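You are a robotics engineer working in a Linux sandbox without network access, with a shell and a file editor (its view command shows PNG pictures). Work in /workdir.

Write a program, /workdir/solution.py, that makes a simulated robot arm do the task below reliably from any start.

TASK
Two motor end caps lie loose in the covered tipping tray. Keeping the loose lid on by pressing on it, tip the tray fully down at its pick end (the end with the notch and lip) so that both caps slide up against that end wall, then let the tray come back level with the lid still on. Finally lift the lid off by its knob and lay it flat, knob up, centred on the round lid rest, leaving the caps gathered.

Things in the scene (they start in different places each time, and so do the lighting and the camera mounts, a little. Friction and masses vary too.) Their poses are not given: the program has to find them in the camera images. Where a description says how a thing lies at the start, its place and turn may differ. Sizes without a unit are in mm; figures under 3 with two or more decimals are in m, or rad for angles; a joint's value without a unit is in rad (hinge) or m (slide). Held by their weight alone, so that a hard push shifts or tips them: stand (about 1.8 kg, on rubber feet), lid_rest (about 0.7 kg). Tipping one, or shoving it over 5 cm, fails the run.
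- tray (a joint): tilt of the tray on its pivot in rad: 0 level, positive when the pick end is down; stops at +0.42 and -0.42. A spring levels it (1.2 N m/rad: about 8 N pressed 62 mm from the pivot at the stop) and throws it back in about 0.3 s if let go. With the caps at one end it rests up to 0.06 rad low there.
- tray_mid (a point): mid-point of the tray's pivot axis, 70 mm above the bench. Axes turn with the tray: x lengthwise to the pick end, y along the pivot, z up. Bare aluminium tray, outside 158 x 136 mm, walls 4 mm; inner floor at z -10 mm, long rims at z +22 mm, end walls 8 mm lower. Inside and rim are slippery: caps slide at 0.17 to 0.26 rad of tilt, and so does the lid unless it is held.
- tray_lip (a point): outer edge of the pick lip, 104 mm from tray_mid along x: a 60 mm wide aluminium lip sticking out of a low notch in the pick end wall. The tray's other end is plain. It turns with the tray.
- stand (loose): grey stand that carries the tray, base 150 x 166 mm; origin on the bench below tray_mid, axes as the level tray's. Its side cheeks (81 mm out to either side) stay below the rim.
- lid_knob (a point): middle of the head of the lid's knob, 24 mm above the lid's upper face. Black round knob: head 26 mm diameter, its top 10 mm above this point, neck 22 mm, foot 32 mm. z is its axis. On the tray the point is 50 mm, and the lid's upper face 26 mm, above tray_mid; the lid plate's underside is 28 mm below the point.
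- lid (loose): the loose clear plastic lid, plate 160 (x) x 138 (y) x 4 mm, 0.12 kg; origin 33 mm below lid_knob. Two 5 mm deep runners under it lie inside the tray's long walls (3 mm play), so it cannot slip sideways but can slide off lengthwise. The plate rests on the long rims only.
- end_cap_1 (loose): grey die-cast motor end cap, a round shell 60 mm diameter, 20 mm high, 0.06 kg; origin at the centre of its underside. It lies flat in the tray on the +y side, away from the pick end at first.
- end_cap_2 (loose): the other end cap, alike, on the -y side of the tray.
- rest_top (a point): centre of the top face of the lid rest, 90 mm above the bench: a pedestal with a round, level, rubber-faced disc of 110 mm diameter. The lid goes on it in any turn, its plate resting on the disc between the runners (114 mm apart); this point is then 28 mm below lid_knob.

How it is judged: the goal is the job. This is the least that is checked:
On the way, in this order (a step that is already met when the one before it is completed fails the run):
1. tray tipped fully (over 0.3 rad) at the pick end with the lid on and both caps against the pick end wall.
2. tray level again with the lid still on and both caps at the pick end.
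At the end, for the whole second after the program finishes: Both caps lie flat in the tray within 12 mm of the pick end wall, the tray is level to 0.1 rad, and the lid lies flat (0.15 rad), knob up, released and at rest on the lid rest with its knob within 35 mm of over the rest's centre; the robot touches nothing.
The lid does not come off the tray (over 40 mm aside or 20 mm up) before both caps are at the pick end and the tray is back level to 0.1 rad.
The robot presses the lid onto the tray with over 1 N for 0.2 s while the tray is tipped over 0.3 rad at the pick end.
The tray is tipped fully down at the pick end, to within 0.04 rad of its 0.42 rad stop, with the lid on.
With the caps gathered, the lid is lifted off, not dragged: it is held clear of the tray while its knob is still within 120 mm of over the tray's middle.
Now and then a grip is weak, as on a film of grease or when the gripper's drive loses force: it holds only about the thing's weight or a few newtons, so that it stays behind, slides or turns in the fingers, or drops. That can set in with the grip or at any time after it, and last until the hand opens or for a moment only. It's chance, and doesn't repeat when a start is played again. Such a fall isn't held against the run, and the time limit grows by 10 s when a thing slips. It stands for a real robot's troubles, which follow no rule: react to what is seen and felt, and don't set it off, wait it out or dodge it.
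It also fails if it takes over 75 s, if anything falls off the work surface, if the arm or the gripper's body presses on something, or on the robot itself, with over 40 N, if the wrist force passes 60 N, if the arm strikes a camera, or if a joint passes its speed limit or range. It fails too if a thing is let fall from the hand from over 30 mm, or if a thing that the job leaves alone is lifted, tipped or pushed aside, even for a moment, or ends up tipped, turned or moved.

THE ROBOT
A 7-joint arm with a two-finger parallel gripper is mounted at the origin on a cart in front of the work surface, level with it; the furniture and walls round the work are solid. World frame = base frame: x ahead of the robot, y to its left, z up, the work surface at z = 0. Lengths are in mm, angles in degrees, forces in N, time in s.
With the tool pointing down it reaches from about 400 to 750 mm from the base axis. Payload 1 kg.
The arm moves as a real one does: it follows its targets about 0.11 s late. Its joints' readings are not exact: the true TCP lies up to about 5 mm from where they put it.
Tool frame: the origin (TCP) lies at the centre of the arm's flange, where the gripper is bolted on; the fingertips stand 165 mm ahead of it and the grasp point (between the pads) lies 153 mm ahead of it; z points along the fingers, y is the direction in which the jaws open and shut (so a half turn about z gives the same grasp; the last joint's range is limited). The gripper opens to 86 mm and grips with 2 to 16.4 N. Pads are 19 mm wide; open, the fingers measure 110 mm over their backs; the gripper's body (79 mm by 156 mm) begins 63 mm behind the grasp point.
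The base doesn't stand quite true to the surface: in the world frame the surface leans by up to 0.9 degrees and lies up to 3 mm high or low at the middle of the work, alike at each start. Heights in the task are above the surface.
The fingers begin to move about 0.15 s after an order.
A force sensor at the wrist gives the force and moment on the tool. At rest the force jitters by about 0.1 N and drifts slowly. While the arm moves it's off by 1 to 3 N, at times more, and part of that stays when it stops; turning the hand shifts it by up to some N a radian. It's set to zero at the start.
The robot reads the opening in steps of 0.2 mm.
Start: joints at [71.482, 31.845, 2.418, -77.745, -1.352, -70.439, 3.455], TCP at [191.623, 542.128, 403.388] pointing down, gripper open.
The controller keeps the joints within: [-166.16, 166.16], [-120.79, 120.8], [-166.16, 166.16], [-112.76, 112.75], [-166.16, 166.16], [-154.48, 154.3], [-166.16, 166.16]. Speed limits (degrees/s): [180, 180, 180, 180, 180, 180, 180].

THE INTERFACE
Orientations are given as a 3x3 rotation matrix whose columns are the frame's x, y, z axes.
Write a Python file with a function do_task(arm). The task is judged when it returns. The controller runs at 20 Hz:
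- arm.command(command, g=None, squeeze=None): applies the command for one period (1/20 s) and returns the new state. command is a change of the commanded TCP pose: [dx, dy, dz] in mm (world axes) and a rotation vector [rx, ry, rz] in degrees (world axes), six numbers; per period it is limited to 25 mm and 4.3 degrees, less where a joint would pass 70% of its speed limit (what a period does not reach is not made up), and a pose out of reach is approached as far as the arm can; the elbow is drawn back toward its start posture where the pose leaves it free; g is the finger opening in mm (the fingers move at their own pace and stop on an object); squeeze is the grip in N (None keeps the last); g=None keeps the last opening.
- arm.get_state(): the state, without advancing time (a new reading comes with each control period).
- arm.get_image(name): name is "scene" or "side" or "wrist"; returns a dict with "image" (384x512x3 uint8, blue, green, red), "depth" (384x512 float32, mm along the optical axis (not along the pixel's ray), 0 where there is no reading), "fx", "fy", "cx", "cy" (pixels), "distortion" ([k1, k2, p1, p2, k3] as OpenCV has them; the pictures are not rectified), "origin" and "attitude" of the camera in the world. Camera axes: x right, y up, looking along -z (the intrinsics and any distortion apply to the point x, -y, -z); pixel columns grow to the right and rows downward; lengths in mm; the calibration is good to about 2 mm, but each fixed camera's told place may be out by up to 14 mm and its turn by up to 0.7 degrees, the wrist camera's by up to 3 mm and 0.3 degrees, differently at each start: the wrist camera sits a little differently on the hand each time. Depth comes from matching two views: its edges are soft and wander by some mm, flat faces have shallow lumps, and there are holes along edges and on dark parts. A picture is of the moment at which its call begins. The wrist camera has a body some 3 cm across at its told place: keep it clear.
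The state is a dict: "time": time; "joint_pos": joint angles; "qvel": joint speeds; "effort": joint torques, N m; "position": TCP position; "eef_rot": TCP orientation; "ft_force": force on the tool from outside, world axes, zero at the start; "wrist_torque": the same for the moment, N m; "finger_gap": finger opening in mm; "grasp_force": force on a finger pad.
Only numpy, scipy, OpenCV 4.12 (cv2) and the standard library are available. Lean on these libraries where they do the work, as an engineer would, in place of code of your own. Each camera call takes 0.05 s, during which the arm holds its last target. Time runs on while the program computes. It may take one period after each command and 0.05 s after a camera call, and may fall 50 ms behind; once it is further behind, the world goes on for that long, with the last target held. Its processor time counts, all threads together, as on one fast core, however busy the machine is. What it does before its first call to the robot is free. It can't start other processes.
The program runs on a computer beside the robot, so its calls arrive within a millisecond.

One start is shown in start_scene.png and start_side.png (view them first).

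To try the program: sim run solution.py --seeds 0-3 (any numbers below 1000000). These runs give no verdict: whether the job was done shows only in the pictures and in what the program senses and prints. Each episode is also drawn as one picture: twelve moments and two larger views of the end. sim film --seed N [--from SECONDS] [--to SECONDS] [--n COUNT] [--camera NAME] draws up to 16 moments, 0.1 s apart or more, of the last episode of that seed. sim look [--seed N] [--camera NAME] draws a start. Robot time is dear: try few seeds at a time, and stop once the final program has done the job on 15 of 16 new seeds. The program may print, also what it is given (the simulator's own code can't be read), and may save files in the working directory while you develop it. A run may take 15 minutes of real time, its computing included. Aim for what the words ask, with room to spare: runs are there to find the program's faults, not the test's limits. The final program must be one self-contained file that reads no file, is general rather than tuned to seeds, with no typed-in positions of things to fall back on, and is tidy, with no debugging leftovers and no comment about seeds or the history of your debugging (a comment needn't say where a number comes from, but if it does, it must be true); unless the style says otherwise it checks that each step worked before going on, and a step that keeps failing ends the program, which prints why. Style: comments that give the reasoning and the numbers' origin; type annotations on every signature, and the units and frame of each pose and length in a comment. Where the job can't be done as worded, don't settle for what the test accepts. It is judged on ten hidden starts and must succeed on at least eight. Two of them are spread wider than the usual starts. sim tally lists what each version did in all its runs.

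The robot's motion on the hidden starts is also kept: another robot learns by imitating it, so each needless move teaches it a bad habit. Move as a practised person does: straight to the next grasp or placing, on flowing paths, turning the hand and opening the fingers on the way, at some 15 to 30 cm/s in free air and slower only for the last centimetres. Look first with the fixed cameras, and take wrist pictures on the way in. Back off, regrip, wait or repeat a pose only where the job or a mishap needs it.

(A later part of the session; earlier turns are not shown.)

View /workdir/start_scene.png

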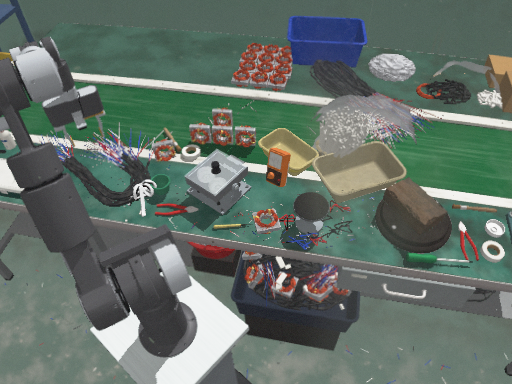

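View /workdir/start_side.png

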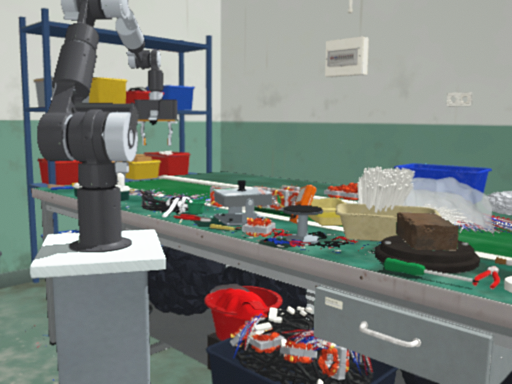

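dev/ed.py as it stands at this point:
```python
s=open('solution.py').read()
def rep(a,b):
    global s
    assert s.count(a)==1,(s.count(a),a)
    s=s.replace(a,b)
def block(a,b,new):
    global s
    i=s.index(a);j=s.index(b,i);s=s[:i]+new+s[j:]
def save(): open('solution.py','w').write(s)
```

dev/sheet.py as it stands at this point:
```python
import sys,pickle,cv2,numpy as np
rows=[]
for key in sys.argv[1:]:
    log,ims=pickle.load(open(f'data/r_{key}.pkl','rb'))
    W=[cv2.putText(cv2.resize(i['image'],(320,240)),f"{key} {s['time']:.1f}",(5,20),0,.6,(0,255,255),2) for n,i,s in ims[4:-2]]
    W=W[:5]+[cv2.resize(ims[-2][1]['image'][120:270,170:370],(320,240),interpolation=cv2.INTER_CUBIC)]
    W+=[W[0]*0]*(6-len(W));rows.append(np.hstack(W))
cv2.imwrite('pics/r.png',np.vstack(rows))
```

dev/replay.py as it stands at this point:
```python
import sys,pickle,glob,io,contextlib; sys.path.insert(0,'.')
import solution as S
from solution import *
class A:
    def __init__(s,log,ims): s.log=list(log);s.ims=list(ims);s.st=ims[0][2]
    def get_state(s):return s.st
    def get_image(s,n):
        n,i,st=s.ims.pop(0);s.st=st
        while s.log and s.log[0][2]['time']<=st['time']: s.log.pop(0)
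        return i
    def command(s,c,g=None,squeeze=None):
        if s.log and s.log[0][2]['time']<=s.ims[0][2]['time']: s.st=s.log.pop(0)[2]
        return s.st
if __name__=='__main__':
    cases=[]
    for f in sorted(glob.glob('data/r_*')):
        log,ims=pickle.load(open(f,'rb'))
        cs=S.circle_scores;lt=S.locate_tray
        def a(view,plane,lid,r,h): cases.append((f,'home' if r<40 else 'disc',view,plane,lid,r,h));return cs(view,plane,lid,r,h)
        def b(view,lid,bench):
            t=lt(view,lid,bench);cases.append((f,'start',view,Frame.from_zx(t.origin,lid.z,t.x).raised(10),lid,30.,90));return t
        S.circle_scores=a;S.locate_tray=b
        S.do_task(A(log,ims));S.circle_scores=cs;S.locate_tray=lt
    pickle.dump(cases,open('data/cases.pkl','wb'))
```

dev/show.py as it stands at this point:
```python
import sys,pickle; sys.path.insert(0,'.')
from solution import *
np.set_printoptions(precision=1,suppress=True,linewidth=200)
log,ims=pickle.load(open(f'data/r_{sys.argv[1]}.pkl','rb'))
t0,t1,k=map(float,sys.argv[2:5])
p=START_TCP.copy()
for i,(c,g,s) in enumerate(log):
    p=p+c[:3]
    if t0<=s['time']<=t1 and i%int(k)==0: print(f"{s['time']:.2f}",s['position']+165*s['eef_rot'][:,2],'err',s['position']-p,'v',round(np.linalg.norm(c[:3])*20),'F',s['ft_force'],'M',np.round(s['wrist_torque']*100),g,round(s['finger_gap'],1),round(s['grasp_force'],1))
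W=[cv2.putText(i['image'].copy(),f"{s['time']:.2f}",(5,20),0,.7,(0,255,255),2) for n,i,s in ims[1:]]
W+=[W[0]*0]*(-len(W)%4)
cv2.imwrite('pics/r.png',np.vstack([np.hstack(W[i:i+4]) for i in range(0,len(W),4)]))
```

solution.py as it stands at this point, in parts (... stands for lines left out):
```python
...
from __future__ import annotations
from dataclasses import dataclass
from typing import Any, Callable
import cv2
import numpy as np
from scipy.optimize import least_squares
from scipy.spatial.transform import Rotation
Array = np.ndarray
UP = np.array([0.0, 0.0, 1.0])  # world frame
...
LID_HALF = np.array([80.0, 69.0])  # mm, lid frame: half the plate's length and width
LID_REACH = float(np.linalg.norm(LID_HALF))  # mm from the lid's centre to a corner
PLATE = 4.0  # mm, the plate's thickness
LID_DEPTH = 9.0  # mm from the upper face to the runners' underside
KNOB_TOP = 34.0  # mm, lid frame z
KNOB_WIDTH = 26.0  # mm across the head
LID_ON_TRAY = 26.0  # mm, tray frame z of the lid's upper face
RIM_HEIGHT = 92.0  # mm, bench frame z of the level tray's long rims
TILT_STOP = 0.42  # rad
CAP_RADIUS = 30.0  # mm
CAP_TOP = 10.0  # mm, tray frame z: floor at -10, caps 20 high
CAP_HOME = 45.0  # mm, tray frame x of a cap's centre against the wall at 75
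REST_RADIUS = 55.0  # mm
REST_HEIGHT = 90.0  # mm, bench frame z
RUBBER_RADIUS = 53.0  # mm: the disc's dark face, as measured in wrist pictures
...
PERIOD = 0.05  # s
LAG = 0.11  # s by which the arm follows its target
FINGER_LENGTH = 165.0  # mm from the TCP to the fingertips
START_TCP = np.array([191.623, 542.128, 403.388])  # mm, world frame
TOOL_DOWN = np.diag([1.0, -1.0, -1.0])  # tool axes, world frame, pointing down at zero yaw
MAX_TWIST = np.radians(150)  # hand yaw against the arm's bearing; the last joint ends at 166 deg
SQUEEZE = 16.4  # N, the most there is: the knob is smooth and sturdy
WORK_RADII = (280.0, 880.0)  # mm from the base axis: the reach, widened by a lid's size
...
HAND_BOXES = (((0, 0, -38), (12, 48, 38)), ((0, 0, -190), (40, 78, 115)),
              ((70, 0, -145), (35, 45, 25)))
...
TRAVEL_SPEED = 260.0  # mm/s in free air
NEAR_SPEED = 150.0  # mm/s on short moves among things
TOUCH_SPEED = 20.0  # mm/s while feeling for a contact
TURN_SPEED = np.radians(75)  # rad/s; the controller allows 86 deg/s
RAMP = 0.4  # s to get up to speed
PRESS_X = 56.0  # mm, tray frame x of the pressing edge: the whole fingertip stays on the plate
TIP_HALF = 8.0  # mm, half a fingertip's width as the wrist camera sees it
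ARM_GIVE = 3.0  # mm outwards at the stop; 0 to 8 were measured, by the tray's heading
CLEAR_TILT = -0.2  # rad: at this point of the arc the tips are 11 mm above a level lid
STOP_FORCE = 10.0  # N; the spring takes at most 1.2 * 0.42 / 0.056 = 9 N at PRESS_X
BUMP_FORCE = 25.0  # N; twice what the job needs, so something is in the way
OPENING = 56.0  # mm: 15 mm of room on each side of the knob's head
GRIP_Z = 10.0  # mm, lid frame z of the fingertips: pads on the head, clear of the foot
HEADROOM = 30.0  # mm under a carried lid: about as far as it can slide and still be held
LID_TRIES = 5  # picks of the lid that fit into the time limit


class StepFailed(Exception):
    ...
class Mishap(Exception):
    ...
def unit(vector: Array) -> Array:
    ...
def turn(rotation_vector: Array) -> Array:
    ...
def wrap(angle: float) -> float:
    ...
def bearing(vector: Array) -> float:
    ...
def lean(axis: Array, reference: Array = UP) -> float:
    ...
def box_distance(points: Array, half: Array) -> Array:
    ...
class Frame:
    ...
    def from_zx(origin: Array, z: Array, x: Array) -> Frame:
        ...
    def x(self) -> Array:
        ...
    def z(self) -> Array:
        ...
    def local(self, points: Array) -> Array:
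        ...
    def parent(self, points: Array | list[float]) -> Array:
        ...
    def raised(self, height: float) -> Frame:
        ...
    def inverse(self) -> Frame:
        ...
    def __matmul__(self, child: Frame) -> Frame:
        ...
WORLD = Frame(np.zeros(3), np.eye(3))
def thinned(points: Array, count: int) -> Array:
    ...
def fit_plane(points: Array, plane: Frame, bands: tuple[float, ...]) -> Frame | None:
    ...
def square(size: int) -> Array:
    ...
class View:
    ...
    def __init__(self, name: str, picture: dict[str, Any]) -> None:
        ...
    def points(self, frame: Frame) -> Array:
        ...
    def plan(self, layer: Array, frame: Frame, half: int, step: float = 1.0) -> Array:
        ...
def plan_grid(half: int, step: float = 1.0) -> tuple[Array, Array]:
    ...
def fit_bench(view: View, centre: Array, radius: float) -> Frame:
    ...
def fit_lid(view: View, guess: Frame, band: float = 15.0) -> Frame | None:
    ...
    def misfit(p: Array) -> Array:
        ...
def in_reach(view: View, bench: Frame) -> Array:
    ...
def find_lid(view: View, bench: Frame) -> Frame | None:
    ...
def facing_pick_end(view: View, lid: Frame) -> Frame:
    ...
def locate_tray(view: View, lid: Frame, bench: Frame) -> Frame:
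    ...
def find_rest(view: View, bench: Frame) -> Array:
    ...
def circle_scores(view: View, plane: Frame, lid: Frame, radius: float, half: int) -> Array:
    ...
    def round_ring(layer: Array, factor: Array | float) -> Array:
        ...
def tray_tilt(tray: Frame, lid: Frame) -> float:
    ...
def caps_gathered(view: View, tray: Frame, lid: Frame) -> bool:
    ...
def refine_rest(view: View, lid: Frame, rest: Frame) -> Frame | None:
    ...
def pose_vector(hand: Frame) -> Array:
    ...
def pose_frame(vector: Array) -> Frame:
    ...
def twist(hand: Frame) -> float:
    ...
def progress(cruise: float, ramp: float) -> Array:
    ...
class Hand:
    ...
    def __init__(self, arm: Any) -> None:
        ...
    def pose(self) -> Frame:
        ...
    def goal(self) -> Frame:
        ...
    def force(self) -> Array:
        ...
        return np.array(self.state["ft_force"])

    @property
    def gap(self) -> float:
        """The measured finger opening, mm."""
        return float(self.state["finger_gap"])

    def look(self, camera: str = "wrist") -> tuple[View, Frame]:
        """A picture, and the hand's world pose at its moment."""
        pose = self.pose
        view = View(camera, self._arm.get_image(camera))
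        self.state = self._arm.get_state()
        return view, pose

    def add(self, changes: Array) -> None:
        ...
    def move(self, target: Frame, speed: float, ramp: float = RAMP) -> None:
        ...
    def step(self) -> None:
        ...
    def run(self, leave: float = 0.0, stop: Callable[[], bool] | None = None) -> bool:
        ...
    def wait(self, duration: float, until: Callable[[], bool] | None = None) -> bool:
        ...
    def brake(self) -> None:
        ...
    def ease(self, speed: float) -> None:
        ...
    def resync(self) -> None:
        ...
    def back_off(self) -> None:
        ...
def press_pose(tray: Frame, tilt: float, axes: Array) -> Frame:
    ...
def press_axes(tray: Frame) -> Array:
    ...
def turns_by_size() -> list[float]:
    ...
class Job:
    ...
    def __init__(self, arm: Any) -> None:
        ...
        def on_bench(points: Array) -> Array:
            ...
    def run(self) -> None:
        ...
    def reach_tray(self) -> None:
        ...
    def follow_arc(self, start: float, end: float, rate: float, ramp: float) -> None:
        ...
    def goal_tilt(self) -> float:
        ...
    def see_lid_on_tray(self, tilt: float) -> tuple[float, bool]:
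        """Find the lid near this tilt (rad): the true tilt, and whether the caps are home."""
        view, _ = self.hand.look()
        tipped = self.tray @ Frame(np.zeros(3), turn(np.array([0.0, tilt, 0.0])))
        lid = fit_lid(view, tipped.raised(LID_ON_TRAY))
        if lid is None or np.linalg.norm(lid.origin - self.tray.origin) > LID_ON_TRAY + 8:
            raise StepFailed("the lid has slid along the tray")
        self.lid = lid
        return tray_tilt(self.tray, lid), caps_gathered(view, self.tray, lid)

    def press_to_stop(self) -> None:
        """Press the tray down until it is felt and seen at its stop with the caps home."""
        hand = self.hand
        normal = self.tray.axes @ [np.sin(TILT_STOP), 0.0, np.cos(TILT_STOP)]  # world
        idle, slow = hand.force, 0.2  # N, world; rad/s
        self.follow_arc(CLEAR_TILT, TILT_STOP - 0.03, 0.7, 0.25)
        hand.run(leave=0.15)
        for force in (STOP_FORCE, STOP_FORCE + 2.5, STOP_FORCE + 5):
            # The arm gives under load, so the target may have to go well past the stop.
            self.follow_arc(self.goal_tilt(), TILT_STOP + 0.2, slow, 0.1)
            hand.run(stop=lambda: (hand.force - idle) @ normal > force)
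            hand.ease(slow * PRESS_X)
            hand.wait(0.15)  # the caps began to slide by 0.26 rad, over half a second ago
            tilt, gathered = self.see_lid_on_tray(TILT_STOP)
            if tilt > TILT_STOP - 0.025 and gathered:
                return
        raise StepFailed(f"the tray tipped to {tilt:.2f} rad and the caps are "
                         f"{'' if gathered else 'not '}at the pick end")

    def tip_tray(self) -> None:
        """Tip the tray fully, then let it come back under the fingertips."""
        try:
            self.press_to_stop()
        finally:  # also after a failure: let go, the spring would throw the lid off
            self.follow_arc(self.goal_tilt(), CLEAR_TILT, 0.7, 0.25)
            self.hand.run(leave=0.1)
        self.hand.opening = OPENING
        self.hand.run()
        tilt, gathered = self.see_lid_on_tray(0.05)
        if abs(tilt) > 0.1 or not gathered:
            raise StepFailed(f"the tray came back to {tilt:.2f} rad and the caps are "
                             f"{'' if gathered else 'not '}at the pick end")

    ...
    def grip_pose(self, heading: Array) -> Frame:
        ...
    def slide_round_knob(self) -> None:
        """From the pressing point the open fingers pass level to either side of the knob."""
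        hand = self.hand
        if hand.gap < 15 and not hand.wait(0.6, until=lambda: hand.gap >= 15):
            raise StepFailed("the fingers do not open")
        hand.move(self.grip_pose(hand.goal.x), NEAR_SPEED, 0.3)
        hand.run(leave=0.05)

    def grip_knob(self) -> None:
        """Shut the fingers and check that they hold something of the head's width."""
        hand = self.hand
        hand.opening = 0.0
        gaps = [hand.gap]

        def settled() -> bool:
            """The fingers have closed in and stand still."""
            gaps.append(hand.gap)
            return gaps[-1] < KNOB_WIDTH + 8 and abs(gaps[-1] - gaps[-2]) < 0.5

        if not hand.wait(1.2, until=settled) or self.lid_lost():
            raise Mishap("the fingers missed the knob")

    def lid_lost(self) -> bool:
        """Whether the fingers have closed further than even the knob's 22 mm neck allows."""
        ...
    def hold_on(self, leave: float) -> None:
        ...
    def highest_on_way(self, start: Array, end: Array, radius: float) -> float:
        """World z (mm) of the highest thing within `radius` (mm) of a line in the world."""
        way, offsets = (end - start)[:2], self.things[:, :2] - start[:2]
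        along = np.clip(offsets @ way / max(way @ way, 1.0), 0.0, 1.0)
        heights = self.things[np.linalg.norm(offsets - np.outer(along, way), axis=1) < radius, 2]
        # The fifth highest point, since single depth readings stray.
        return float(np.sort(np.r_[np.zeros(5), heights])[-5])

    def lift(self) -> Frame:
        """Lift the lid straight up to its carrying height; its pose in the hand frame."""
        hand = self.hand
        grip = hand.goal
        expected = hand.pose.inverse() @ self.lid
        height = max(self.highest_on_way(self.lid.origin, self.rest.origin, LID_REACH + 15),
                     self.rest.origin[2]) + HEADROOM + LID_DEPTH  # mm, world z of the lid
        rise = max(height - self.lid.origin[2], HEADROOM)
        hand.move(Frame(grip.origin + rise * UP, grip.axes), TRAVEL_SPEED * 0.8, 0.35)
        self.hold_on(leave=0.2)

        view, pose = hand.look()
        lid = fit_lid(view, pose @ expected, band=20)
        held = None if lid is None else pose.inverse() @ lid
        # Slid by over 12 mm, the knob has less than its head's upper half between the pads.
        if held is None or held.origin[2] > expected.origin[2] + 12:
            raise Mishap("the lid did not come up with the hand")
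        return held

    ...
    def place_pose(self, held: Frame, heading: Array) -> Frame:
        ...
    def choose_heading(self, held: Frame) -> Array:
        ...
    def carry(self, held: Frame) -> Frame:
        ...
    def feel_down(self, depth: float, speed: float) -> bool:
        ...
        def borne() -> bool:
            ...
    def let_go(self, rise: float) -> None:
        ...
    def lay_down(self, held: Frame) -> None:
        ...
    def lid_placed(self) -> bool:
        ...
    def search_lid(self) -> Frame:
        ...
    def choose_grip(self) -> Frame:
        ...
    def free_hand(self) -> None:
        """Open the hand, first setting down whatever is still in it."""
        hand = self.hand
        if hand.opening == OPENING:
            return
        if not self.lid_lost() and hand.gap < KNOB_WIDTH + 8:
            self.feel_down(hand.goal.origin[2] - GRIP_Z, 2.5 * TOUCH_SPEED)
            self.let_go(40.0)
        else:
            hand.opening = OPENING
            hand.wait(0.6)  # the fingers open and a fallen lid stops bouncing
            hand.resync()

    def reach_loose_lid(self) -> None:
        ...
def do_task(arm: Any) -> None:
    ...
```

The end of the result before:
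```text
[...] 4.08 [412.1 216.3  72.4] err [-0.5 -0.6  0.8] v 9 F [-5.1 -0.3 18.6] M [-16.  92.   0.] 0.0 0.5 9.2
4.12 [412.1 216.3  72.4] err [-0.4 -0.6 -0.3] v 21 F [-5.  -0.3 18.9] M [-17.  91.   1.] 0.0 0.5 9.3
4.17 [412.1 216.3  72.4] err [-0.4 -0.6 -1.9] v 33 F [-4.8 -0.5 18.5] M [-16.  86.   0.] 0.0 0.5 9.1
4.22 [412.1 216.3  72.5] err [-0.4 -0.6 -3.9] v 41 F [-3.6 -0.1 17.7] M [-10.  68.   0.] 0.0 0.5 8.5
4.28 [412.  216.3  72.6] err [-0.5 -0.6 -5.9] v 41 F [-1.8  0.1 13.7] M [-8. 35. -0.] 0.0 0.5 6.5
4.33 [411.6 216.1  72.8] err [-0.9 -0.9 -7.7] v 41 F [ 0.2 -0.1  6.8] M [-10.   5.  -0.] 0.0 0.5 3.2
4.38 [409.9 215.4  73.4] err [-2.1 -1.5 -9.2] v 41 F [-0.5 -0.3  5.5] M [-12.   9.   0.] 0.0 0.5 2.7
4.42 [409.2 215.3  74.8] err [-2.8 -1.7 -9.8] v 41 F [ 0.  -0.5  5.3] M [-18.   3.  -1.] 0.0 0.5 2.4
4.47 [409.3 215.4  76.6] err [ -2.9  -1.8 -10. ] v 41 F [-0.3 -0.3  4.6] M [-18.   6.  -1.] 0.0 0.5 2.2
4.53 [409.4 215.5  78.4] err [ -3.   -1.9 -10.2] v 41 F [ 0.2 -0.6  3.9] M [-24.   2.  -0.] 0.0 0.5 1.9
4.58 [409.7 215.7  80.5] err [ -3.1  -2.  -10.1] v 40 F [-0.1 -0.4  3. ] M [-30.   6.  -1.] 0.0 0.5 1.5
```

```bash
cd /workdir; python3 - <<'E'
import sys;sys.path.insert(0,'dev')
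import ed
from ed import rep,block,save
rep("TILT_STOP - 0.03, 0.7","TILT_STOP - 0.06, 0.7")
rep("BUMP_FORCE = 25.0  # N; twice what the job needs, so something is in the way","BUMP_FORCE = 32.0  # N; far more than the job needs, so something is in the way")
rep("hand.wait(0.15)  # the caps","hand.wait(0.1)  # the caps")
rep('''        if lid is None or np.linalg.norm(lid.origin - self.tray.origin) > LID_ON_TRAY + 8:''','''        if lid is None or np.linalg.norm(tipped.local(lid.origin)[:2]) > 30:''')
rep('''            self.hand.run(leave=0.1)
        self.hand.opening = OPENING
        self.hand.run()
''','''            self.hand.run(leave=0.25)
        self.hand.opening = OPENING  # the tips are off the lid before the fingers respond
        self.hand.run(leave=0.05)
''')
rep('''        hand.move(self.grip_pose(hand.goal.x), NEAR_SPEED, 0.3)
        hand.run(leave=0.05)''','''        hand.move(self.grip_pose(hand.goal.x), NEAR_SPEED, 0.3)
        hand.run(leave=0.1)''')
rep('''        if hand.gap < 15 and not hand.wait(0.6, until=lambda: hand.gap >= 15):''','''        # Once on their way, the fingers are fully open before they reach the knob.
        if hand.gap < 8 and not hand.wait(0.6, until=lambda: hand.gap >= 8):''')
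rep('''            raise Mishap("the fingers missed the knob")
''','''            raise Mishap("the fingers missed the knob")
        if not hand.grip_firm() and not hand.wait(0.2, until=hand.grip_firm):
            raise Mishap("the grip is weak")
''')
rep('''    def look(self, camera''','''    def grip_firm(self) -> bool:
        """Whether the pads press with at least half the force asked for."""
        return self.state["grasp_force"] > SQUEEZE / 2

    def look(self, camera''')
rep('''    def lift(self)''','''    def way_out(self) -> Array:
        """The least level shift (mm, world) after which nothing overhangs the lid.

        It is zero on the tray, but a fallen lid may lie under the rest's disc or the lip.
        """
        near = self.things[np.linalg.norm(self.things - self.lid.origin, axis=1) < 200]
        up = UP @ self.lid.axes  # lid frame
        for distance in (0.0, 15.0, 30.0, 45.0, 60.0):
            options = []
            for direction in turns_by_size():
                shift = turn(direction * UP) @ [distance, 0.0, 0.0]
                points = self.lid.local(near - shift)
                points = points[points[:, 2] > 12]  # mm: more than the scene camera's error
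                below = points - np.outer(points[:, 2] / up[2], up)  # plumb, on the plate
                options.append((np.sum(box_distance(below[:, :2], LID_HALF) < 5), shift))
                if distance == 0:
                    break
            overhanging, shift = min(options, key=lambda option: option[0])
            if overhanging < 5:
                return shift
        return np.zeros(3)

    def lift(self)''')
rep('''        rise = max(height - self.lid.origin[2], HEADROOM)
        hand.move(Frame(grip.origin + rise * UP, grip.axes), TRAVEL_SPEED * 0.8, 0.35)
''','''        rise = max(height - self.lid.origin[2], HEADROOM)
        aside = grip.origin + self.way_out()
        if np.any(aside != grip.origin):
            hand.move(Frame(aside + 12 * UP, grip.axes), NEAR_SPEED / 2, 0.2)
            self.hold_on(leave=0.15)
        hand.move(Frame(aside + rise * UP, grip.axes), TRAVEL_SPEED * 0.8, 0.35)
''')
rep('''            self.feel_down(hand.goal.origin[2] - GRIP_Z, 2.5 * TOUCH_SPEED)
            self.let_go(40.0)
        else:
            hand.opening = OPENING
            hand.wait(0.6)  # the fingers open and a fallen lid stops bouncing
            hand.resync()
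''','''            self.feel_down(hand.goal.origin[2] - GRIP_Z, 2.5 * TOUCH_SPEED)
            if not self.lid_lost():
                self.let_go(35.0)  # far enough to see the knob past the fingers
                return
        hand.opening = OPENING
        hand.wait(0.6)  # the fingers open and a fallen lid stops bouncing
        hand.resync()
''')
save()
E
sed -i 's/^_F=.*/_F=[1.35,1.5,1.6,1.7,1.8,1.9,2.0,2.1,1.45,1.75]/' dev/f1.py; rm data/r_*
python3 dev/mk.py dev/f1.py; sim run dev/logged.py --seeds 12-19 | grep -v -e drawn -e circ; python3 dev/sheet.py $(ls data | grep r_ | tr -dc '0-9\n'); sim tally | tail -2
```

View /workdir/pics/r.png

```text
seed 12: ran (17.32 s, 0.07 s of it while the program computed)
  peaks (forces smoothed over 0.04 s; joint_speed as a share of its limit): {'wrist_N': 13.71, 'joint_speed': 0.16}
  printed:
      fault at 2.0
      tilt 0.422 lid [ 4.5  0.1 25.9]
      tilt 0.072 lid [ 5.2 -0.2 25.7]
    9.0 s: the lid slipped from the fingers
    done: the lid lies 0.7 mm off centre, tilted 0.001 rad
    key 129546
seed 13: ran (15.37 s, 0.07 s of it while the program computed)
  peaks (forces smoothed over 0.04 s; joint_speed as a share of its limit): {'wrist_N': 48.53, 'joint_speed': 0.24}
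  printed:
      fault at 1.45
      tilt 0.424 lid [ 1.8  1.9 26.5]
      tilt 0.072 lid [ 2.7 -1.1 26. ]
    8.7 s: the lid slipped from the fingers
    11.3 s: the hand bumped into something
    12.2 s: the hand bumped into something
    13.1 s: the hand bumped into something
    14.0 s: the hand bumped into something
    stopped: the lid was not on its rest after 5 picks
    key 143798
seed 14: ran (17.14 s, 0.19 s of it while the program computed)
  peaks (forces smoothed over 0.04 s; joint_speed as a share of its limit): {'wrist_N': 20.31, 'joint_speed': 0.26}
  printed:
      fault at 1.75
      tilt 0.424 lid [ 0.5  0.4 26. ]
      tilt 0.067 lid [-2.3  2.4 26.1]
    8.9 s: the lid slipped from the fingers
    12.9 s: the lid is not where it was seen
    stopped: the lid was not found lying knob up
    key 141139
seed 15: ran (17.59 s, 0.09 s of it while the program computed)
  peaks (forces smoothed over 0.04 s; joint_speed as a share of its limit): {'wrist_N': 13.1, 'joint_speed': 0.27}
  printed:
      fault at 1.35
      tilt 0.425 lid [-0.   0.3 25.7]
      tilt 0.078 lid [ 2.3  0.4 25.7]
    8.3 s: the lid slipped from the fingers
    done: the lid lies 2.8 mm off centre, tilted 0.005 rad
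    key 165710
seed 16: ran (18.03 s, 0.18 s of it while the program computed)
  peaks (forces smoothed over 0.04 s; joint_speed as a share of its limit): {'wrist_N': 10.71, 'joint_speed': 0.35}
  printed:
      fault at 1.8
      tilt 0.420 lid [ 5.2  0.3 25.9]
      tilt 0.065 lid [ 1.1 -3.1 25.8]
    9.4 s: the lid slipped from the fingers
    done: the lid lies 1.1 mm off centre, tilted 0.007 rad
    key 145434
seed 17: ran (18.32 s, 0.12 s of it while the program computed)
  peaks (forces smoothed over 0.04 s; joint_speed as a share of its limit): {'wrist_N': 12.55, 'joint_speed': 0.48}
  printed:
      fault at 1.8
      tilt 0.420 lid [ 4.2 -0.7 26.3]
      tilt 0.060 lid [-0.7 -3.3 25.9]
    9.5 s: the lid slipped from the fingers
    done: the lid lies 1.5 mm off centre, tilted 0.009 rad
    key 132284
seed 18: ran (17.63 s, 0.13 s of it while the program computed)
  peaks (forces smoothed over 0.04 s; joint_speed as a share of its limit): {'wrist_N': 12.86, 'joint_speed': 0.55}
  printed:
      fault at 1.7
      tilt 0.422 lid [ 3.4 -0.2 26. ]
      tilt 0.075 lid [ 5.1 -1.6 25.8]
    8.9 s: the lid slipped from the fingers
    done: the lid lies 0.2 mm off centre, tilted 0.009 rad
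    key 136953
seed 19: ran (18.52 s, 0.17 s of it while the program computed)
  peaks (forces smoothed over 0.04 s; joint_speed as a share of its limit): {'wrist_N': 14.49, 'joint_speed': 0.29}
  printed:
      fault at 1.75
      tilt 0.421 lid [-1.4  0.3 26.1]
      tilt 0.073 lid [ 0.8  0.8 25.9]
    8.6 s: the lid slipped from the fingers
    done: the lid lies 1.9 mm off centre, tilted 0.001 rad
    key 141559
8 run
version 7, dev/logged.py: 8 runs, on seeds 12-19; peak wrist force 48 N, highest fall 90 mm, largest shift of a thing to be left alone 0 mm
The program as it stands hasn't run.
```

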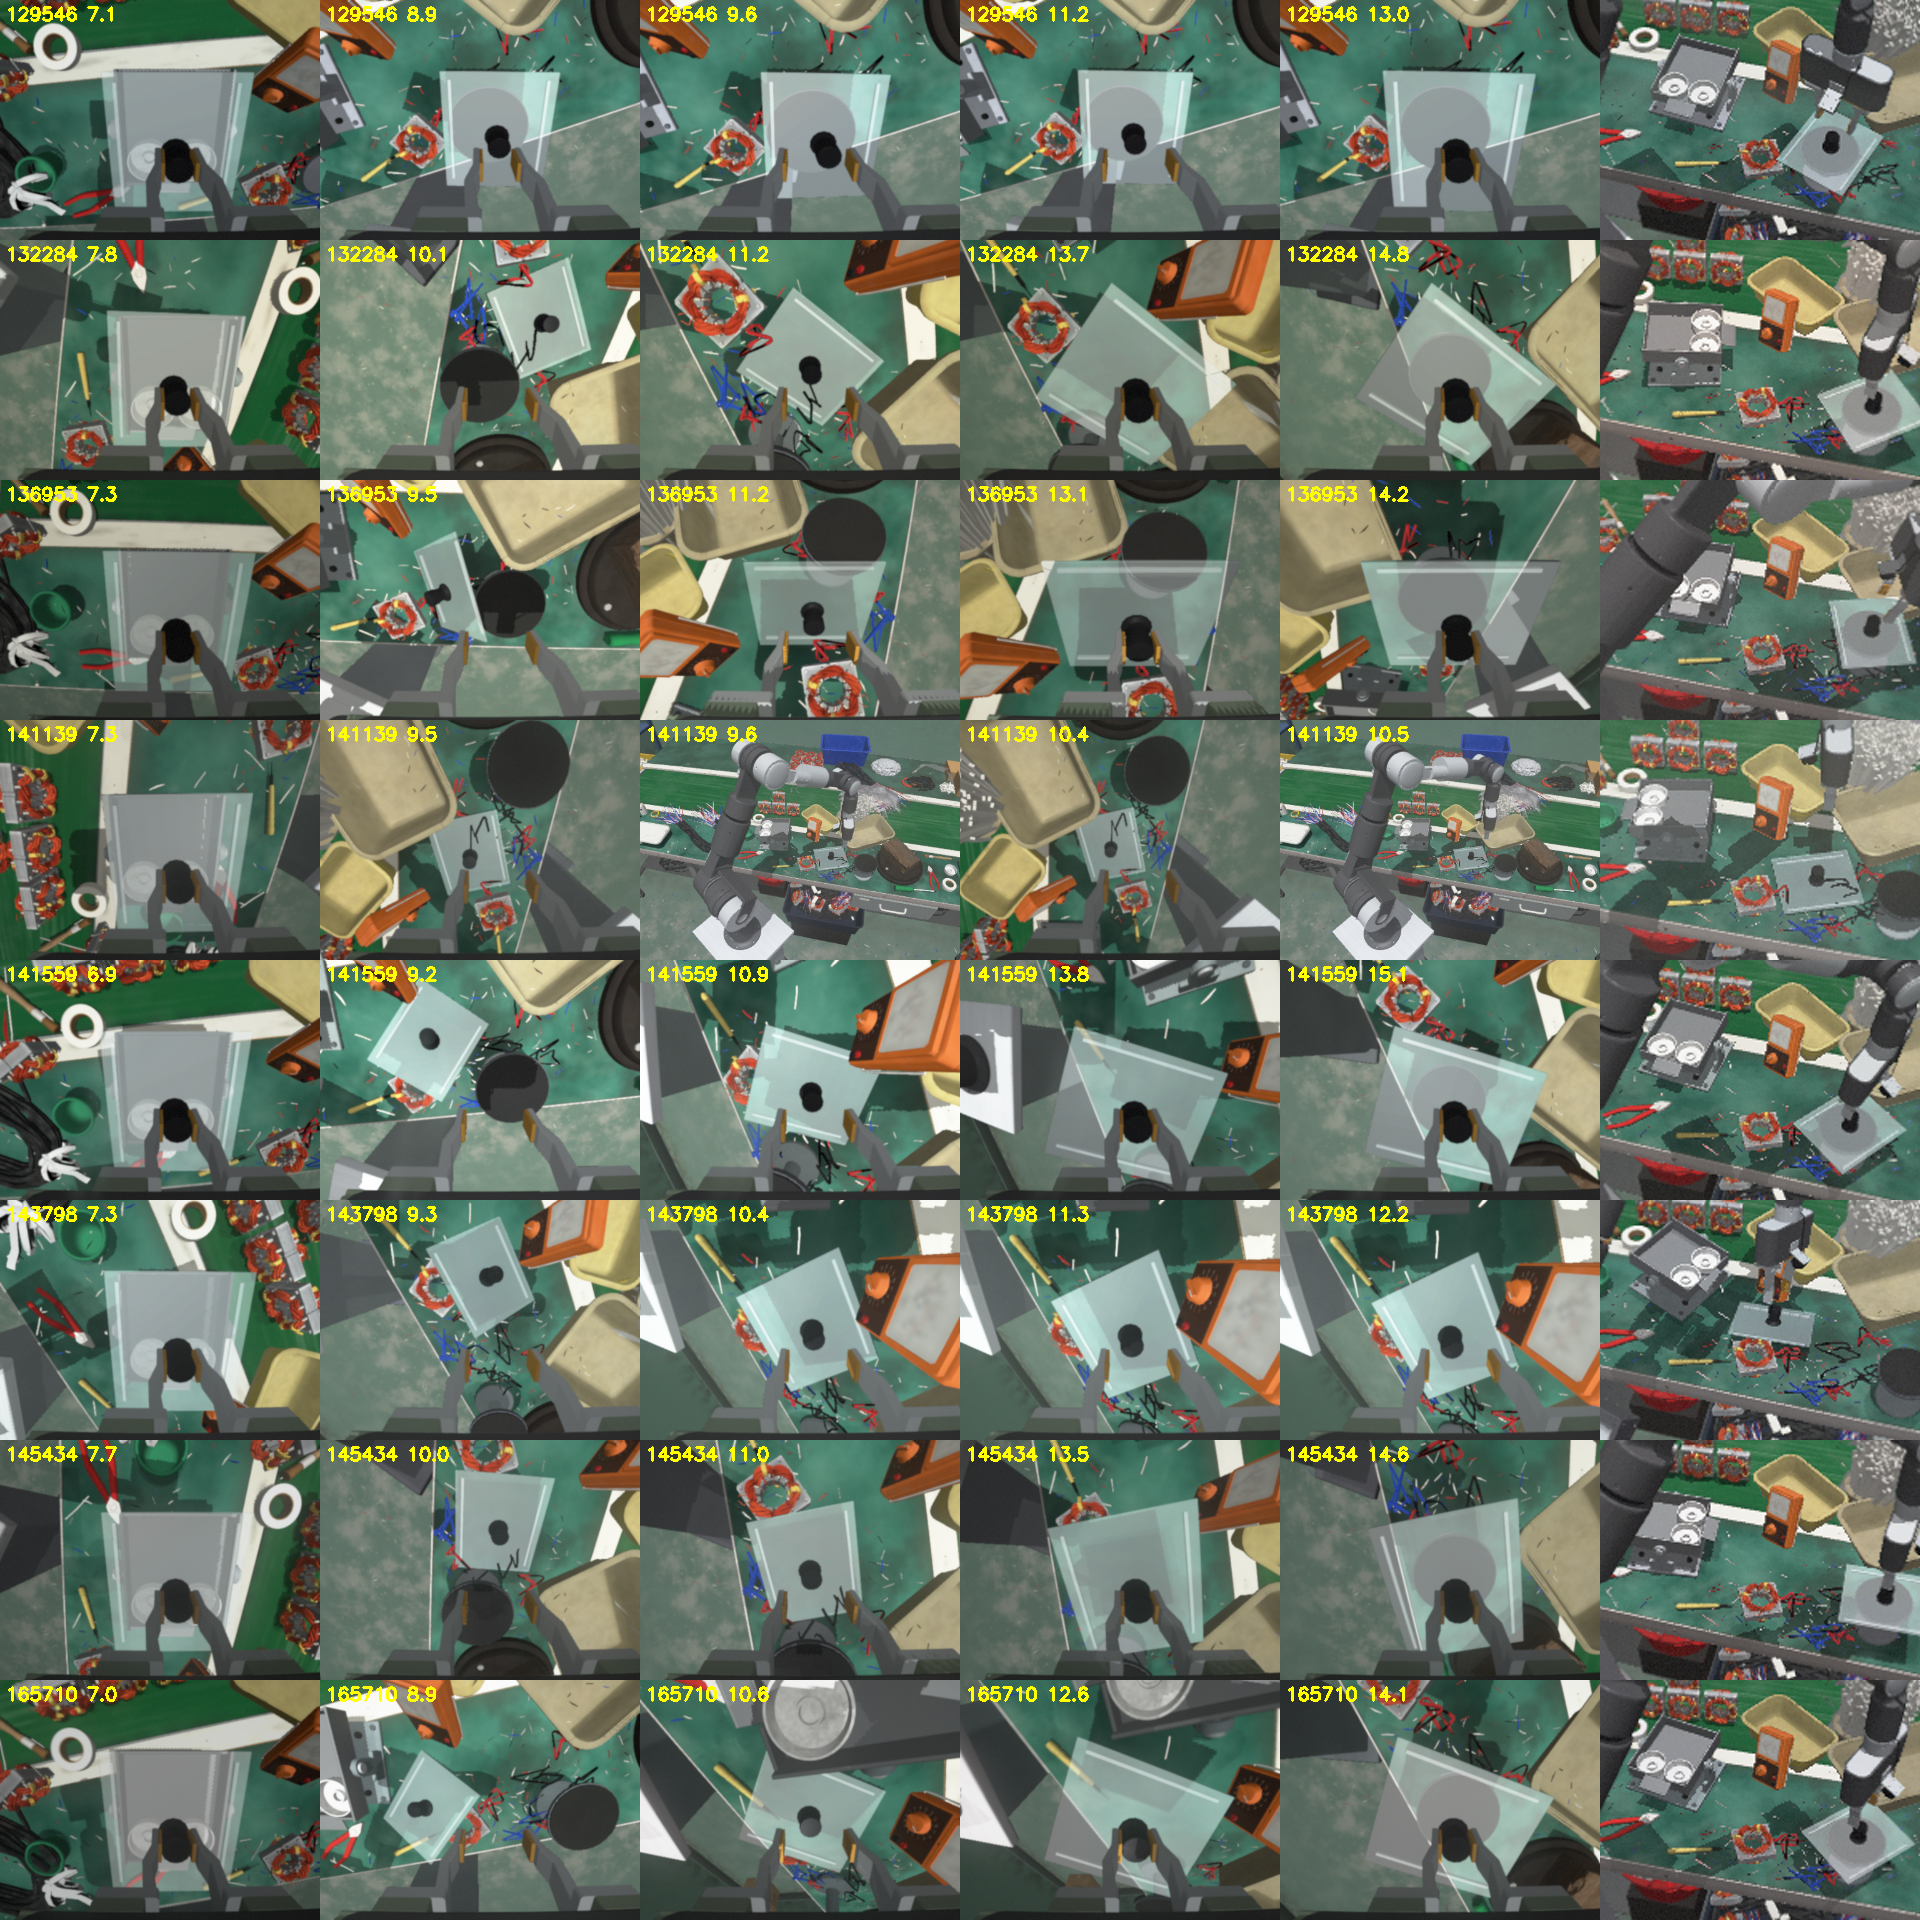

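```bash
cd /workdir; cat > dev/t6.py <<'E'
import sys;sys.path.insert(0,'dev')
from replay import *
np.set_printoptions(precision=2,suppress=True,linewidth=200)
log,ims=pickle.load(open('data/r_141139.pkl','rb'))
ls=S.least_squares
def l2(*a,**k):
    r=ls(*a,**k);print('     ls',r.x,len(r.fun),np.mean(abs(r.fun)<2.6).round(2),round(r.cost));return r
S.least_squares=l2
fl=S.fit_lid;T=[]
def f2(v,g,band=15):
    print('   guess',g.origin,g.z);r=fl(v,g,band);print('   ->',None if r is None else (r.origin,r.z))
    return r
S.fit_lid=f2
for n,i,s in ims[5:]:
    print(n,round(s['time'],2),s['position']);v=View(n,i)
    try:b=fit_bench(v,s['position'],400)
    except Exception as e: print(e);continue
    l=find_lid(v,b)
    if n=='wrist':
        c=cv2.applyColorMap(np.clip((v.points(b)[...,2]+5)/50*255,0,255).astype(np.uint8),cv2.COLORMAP_TURBO);c[~v.valid]=0;T.append(np.vstack([i['image'],c]))
cv2.imwrite('pics/t.png',np.hstack(T[:4]))
E
python3 dev/t6.py; python3 dev/show.py 143798 10.3 11.5 2
```

View /workdir/pics/t.png

```text
wrist 9.53 [555.24 -90.31 341.73]
   guess [556.69 -36.76  10.  ] [-0.  0.  1.]
     ls [ -2.99 -10.83   0.92   1.1 ] 331 0.31 2760
     ls [-1.4  -1.11  2.4   0.94] 331 0.39 1476
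   -> None
   guess [ 680.78 -226.21    1.23] [0.   0.02 1.  ]
   -> None
   guess [654.44 181.13   5.8 ] [ 0.08 -0.02  1.  ]
   -> None
scene 9.57 [555.36 -90.25 341.6 ]
   guess [549.86 -21.86  12.72] [-0.01  0.03  1.  ]
     ls [-1.29 11.76  1.19 14.4 ] 397 0.15 5409
     ls [-12.55   5.19   2.41  13.17] 397 0.13 6506
   -> None
wrist 10.43 [555.64 -91.25 399.57]
   guess [556.91 -36.7   10.07] [-0.  0.  1.]
     ls [ -1.64 -10.41   0.91  -0.31] 264 0.3 2227
     ls [-1.6  -0.1   2.4   0.37] 264 0.49 935
   -> None
scene 10.47 [555.51 -91.2  400.25]
   guess [549.04 -23.85  13.  ] [-0.    0.02  1.  ]
     ls [-11.91  -8.18   1.04   7.62] 345 0.15 4346
     ls [-9.52 -8.22  2.58  7.83] 345 0.17 4222
   -> None
   guess [397.36 236.07  11.  ] [-0.09 -0.08  0.99]
     ls [-15.18 -10.2    1.45  22.24] 179 0.17 3682
     ls [-49.6  -47.45   2.29  36.1 ] 179 0.13 2424
   -> None
wrist 11.32 [555.33 -91.21 460.64]
   guess [556.45 -36.3   10.14] [ 0. -0.  1.]
     ls [-4.45  2.54  1.09 -0.66] 363 0.22 2755
     ls [-0.87  1.79  2.45 -0.92] 363 0.91 247
   -> (array([555.58, -34.51,  10.04]), array([ 0., -0.,  1.]))
wrist 12.88 [556.85 -35.44 237.14]
   guess [556.87 -36.49   9.79] [-0.  0.  1.]
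     ls [  1.04 -12.39   0.9   -1.77] 289 0.37 2265
     ls [-2.15 -0.4   2.35  2.34] 289 0.43 1355
   -> None
   guess [658.24 181.2    1.79] [-0.03 -0.    1.  ]
     ls [  0.29 -51.92   1.13 -15.36] 59 0.58 169
     ls [  1.57 -45.77   2.51 -18.19] 59 0.32 253
   -> None
   guess [599.18  82.82   0.74] [ 0.01 -0.    1.  ]
   -> None
wrist 12.93 [556.6  -35.28 236.75]
   guess [556.88 -36.41   9.64] [ 0. -0.  1.]
     ls [ -1.81 -12.08   0.95   0.35] 335 0.27 2932
     ls [-2.28 -1.4   2.38  2.65] 335 0.37 2101
   -> None
   guess [658.42 181.95   1.77] [-0.04  0.    1.  ]
   -> None
   guess [599.42  82.72   0.57] [ 0. -0.  1.]
   -> None
scene 12.97 [556.4  -35.02 236.36]
wrist 13.82 [555.26 -34.85 293.89]
   guess [556.77 -35.97   9.77] [-0.  0.  1.]
     ls [ -7.89 -10.2    1.03   4.22] 309 0.21 2587
     ls [-2.13 -3.23  2.38  3.28] 309 0.28 1858
   -> None
   guess [653.91 182.91   6.11] [ 0.09 -0.01  1.  ]
   -> None
scene 13.88 [555.18 -34.99 294.5 ]
   guess [548.75 -23.64  12.58] [-0.01  0.03  1.  ]
     ls [ 0.1  17.03  1.28 15.34] 335 0.15 4659
     ls [-0.85 16.53  2.74 13.35] 335 0.17 5335
   -> None
wrist 14.72 [555.72 -34.86 354.71]
   guess [556.56 -34.98   9.87] [-0. -0.  1.]
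     ls [ -5.23 -10.36   1.03   5.01] 276 0.2 2575
     ls [-1.07 -5.08  2.41  2.96] 276 0.32 1815
   -> None
   guess [413.96 214.2    3.88] [-0.06 -0.05  1.  ]
     ls [ -29.74 -103.98    1.94   -0.09] 152 0.31 951
     ls [115.77 -45.08   2.01  19.98] 152 0.4 932
   -> None
   guess [673.12 483.63  15.65] [0.39 0.36 0.85]
     ls [-12.95  19.57   0.66   0.05] 64 0.34 627
     ls [34.   64.79  2.17  1.63] 64 0.45 234
   -> None
   guess [692.73 444.08  12.71] [ 0.34 -0.02  0.94]
     ls [-33.25 -15.26   1.51  -0.01] 53 0.75 67
     ls [-46.9  -35.84   3.08   1.25] 53 0.75 69
   -> (array([659.41, 430.49,   5.55]), array([ 0.11, -0.01,  0.99]))
scene 14.84 [555.49 -34.88 354.79]
   guess [548.84 -23.84  13.51] [-0.02  0.01  1.  ]
     ls [-18.41  14.51   0.23  12.66] 399 0.12 5485
     ls [-19.25  13.54   1.63  11.36] 399 0.11 5357
   -> None
   guess [143.35 623.17  14.74] [-0.16  0.02  0.99]
     ls [-25.02 -39.32   0.53   0.45] 89 0.44 790
     ls [-46.77 -54.78   2.1  -14.44] 89 0.4 577
   -> None
   guess [398.79 235.18  11.32] [-0.09 -0.1   0.99]
     ls [-94.54 -77.61   0.71  59.61] 155 0.23 1740
     ls [-22.46  -9.39   3.02  18.69] 155 0.14 2741
   -> None
scene 15.74 [555.73 -34.97 414.62]
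   guess [548.15 -22.86  13.22] [-0.01  0.03  1.  ]
     ls [ 5.8  25.43  1.05  9.41] 301 0.19 4166
     ls [ 2.08 12.24  2.45  5.06] 301 0.3 3710
   -> None
side 15.79 [555.66 -34.94 414.95]
10.32 [539.6  63.2  90.4] err [ 0.3 -2.9  0.3] v 18 F [0.4 0.4 0.7] M [ 12. -20.   2.] 56.0 56.1 0.0
10.43 [540.   63.2  90.6] err [ 0.5 -2.8  1.9] v 12 F [ 0.5 -0.2  0.8] M [ 10. -20.   1.] 56.0 56.1 0.0
10.57 [540.2  64.9  90.3] err [ 0.8 -1.   3. ] v 18 F [0.8 0.2 1.1] M [ 12. -19.   2.] 56.0 56.1 0.0
10.68 [541.2  65.4  88.5] err [3.1 0.3 6. ] v 64 F [0.8 0.1 1.2] M [ 12. -19.   2.] 56.0 56.1 0.0
10.78 [539.9  65.3  83.6] err [4.7 2.  9.9] v 101 F [1.1 0.6 0.3] M [ 12. -20.   2.] 56.0 56.1 0.0
10.88 [539.4  64.8  79.1] err [ 6.6  3.6 15.2] v 102 F [ 0.3  2.  18.9] M [ 28. -42.   4.] 56.0 55.9 8.3
10.97 [540.4  64.4  77.3] err [ 7.4  4.2 17.8] v 18 F [-3.5  4.2 40.9] M [ 51. -32.   9.] 56.0 55.9 18.3
11.07 [540.7  64.3  76.7] err [3.5 2.2 6.9] v 122 F [-4.   4.8 43.7] M [ 59. -35.  10.] 56.0 55.9 19.7
11.18 [540.   64.4  77.8] err [ 0.   0.3 -3.8] v 122 F [ 0.4  3.  25.3] M [ 46. -54.   6.] 56.0 55.9 11.6
11.28 [538.8  64.8  80. ] err [-1.2 -0.3 -8. ] v 18 F [3.  0.7 5.6] M [ 12. -54.   1.] 56.0 55.9 2.4
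11.43 [536.2  66.2  82.5] err [-1.5  1.6 -5.4] v 15 F [ 1.1 -0.   1.2] M [ 12. -20.   2.] 56.0 56.1 0.0
```

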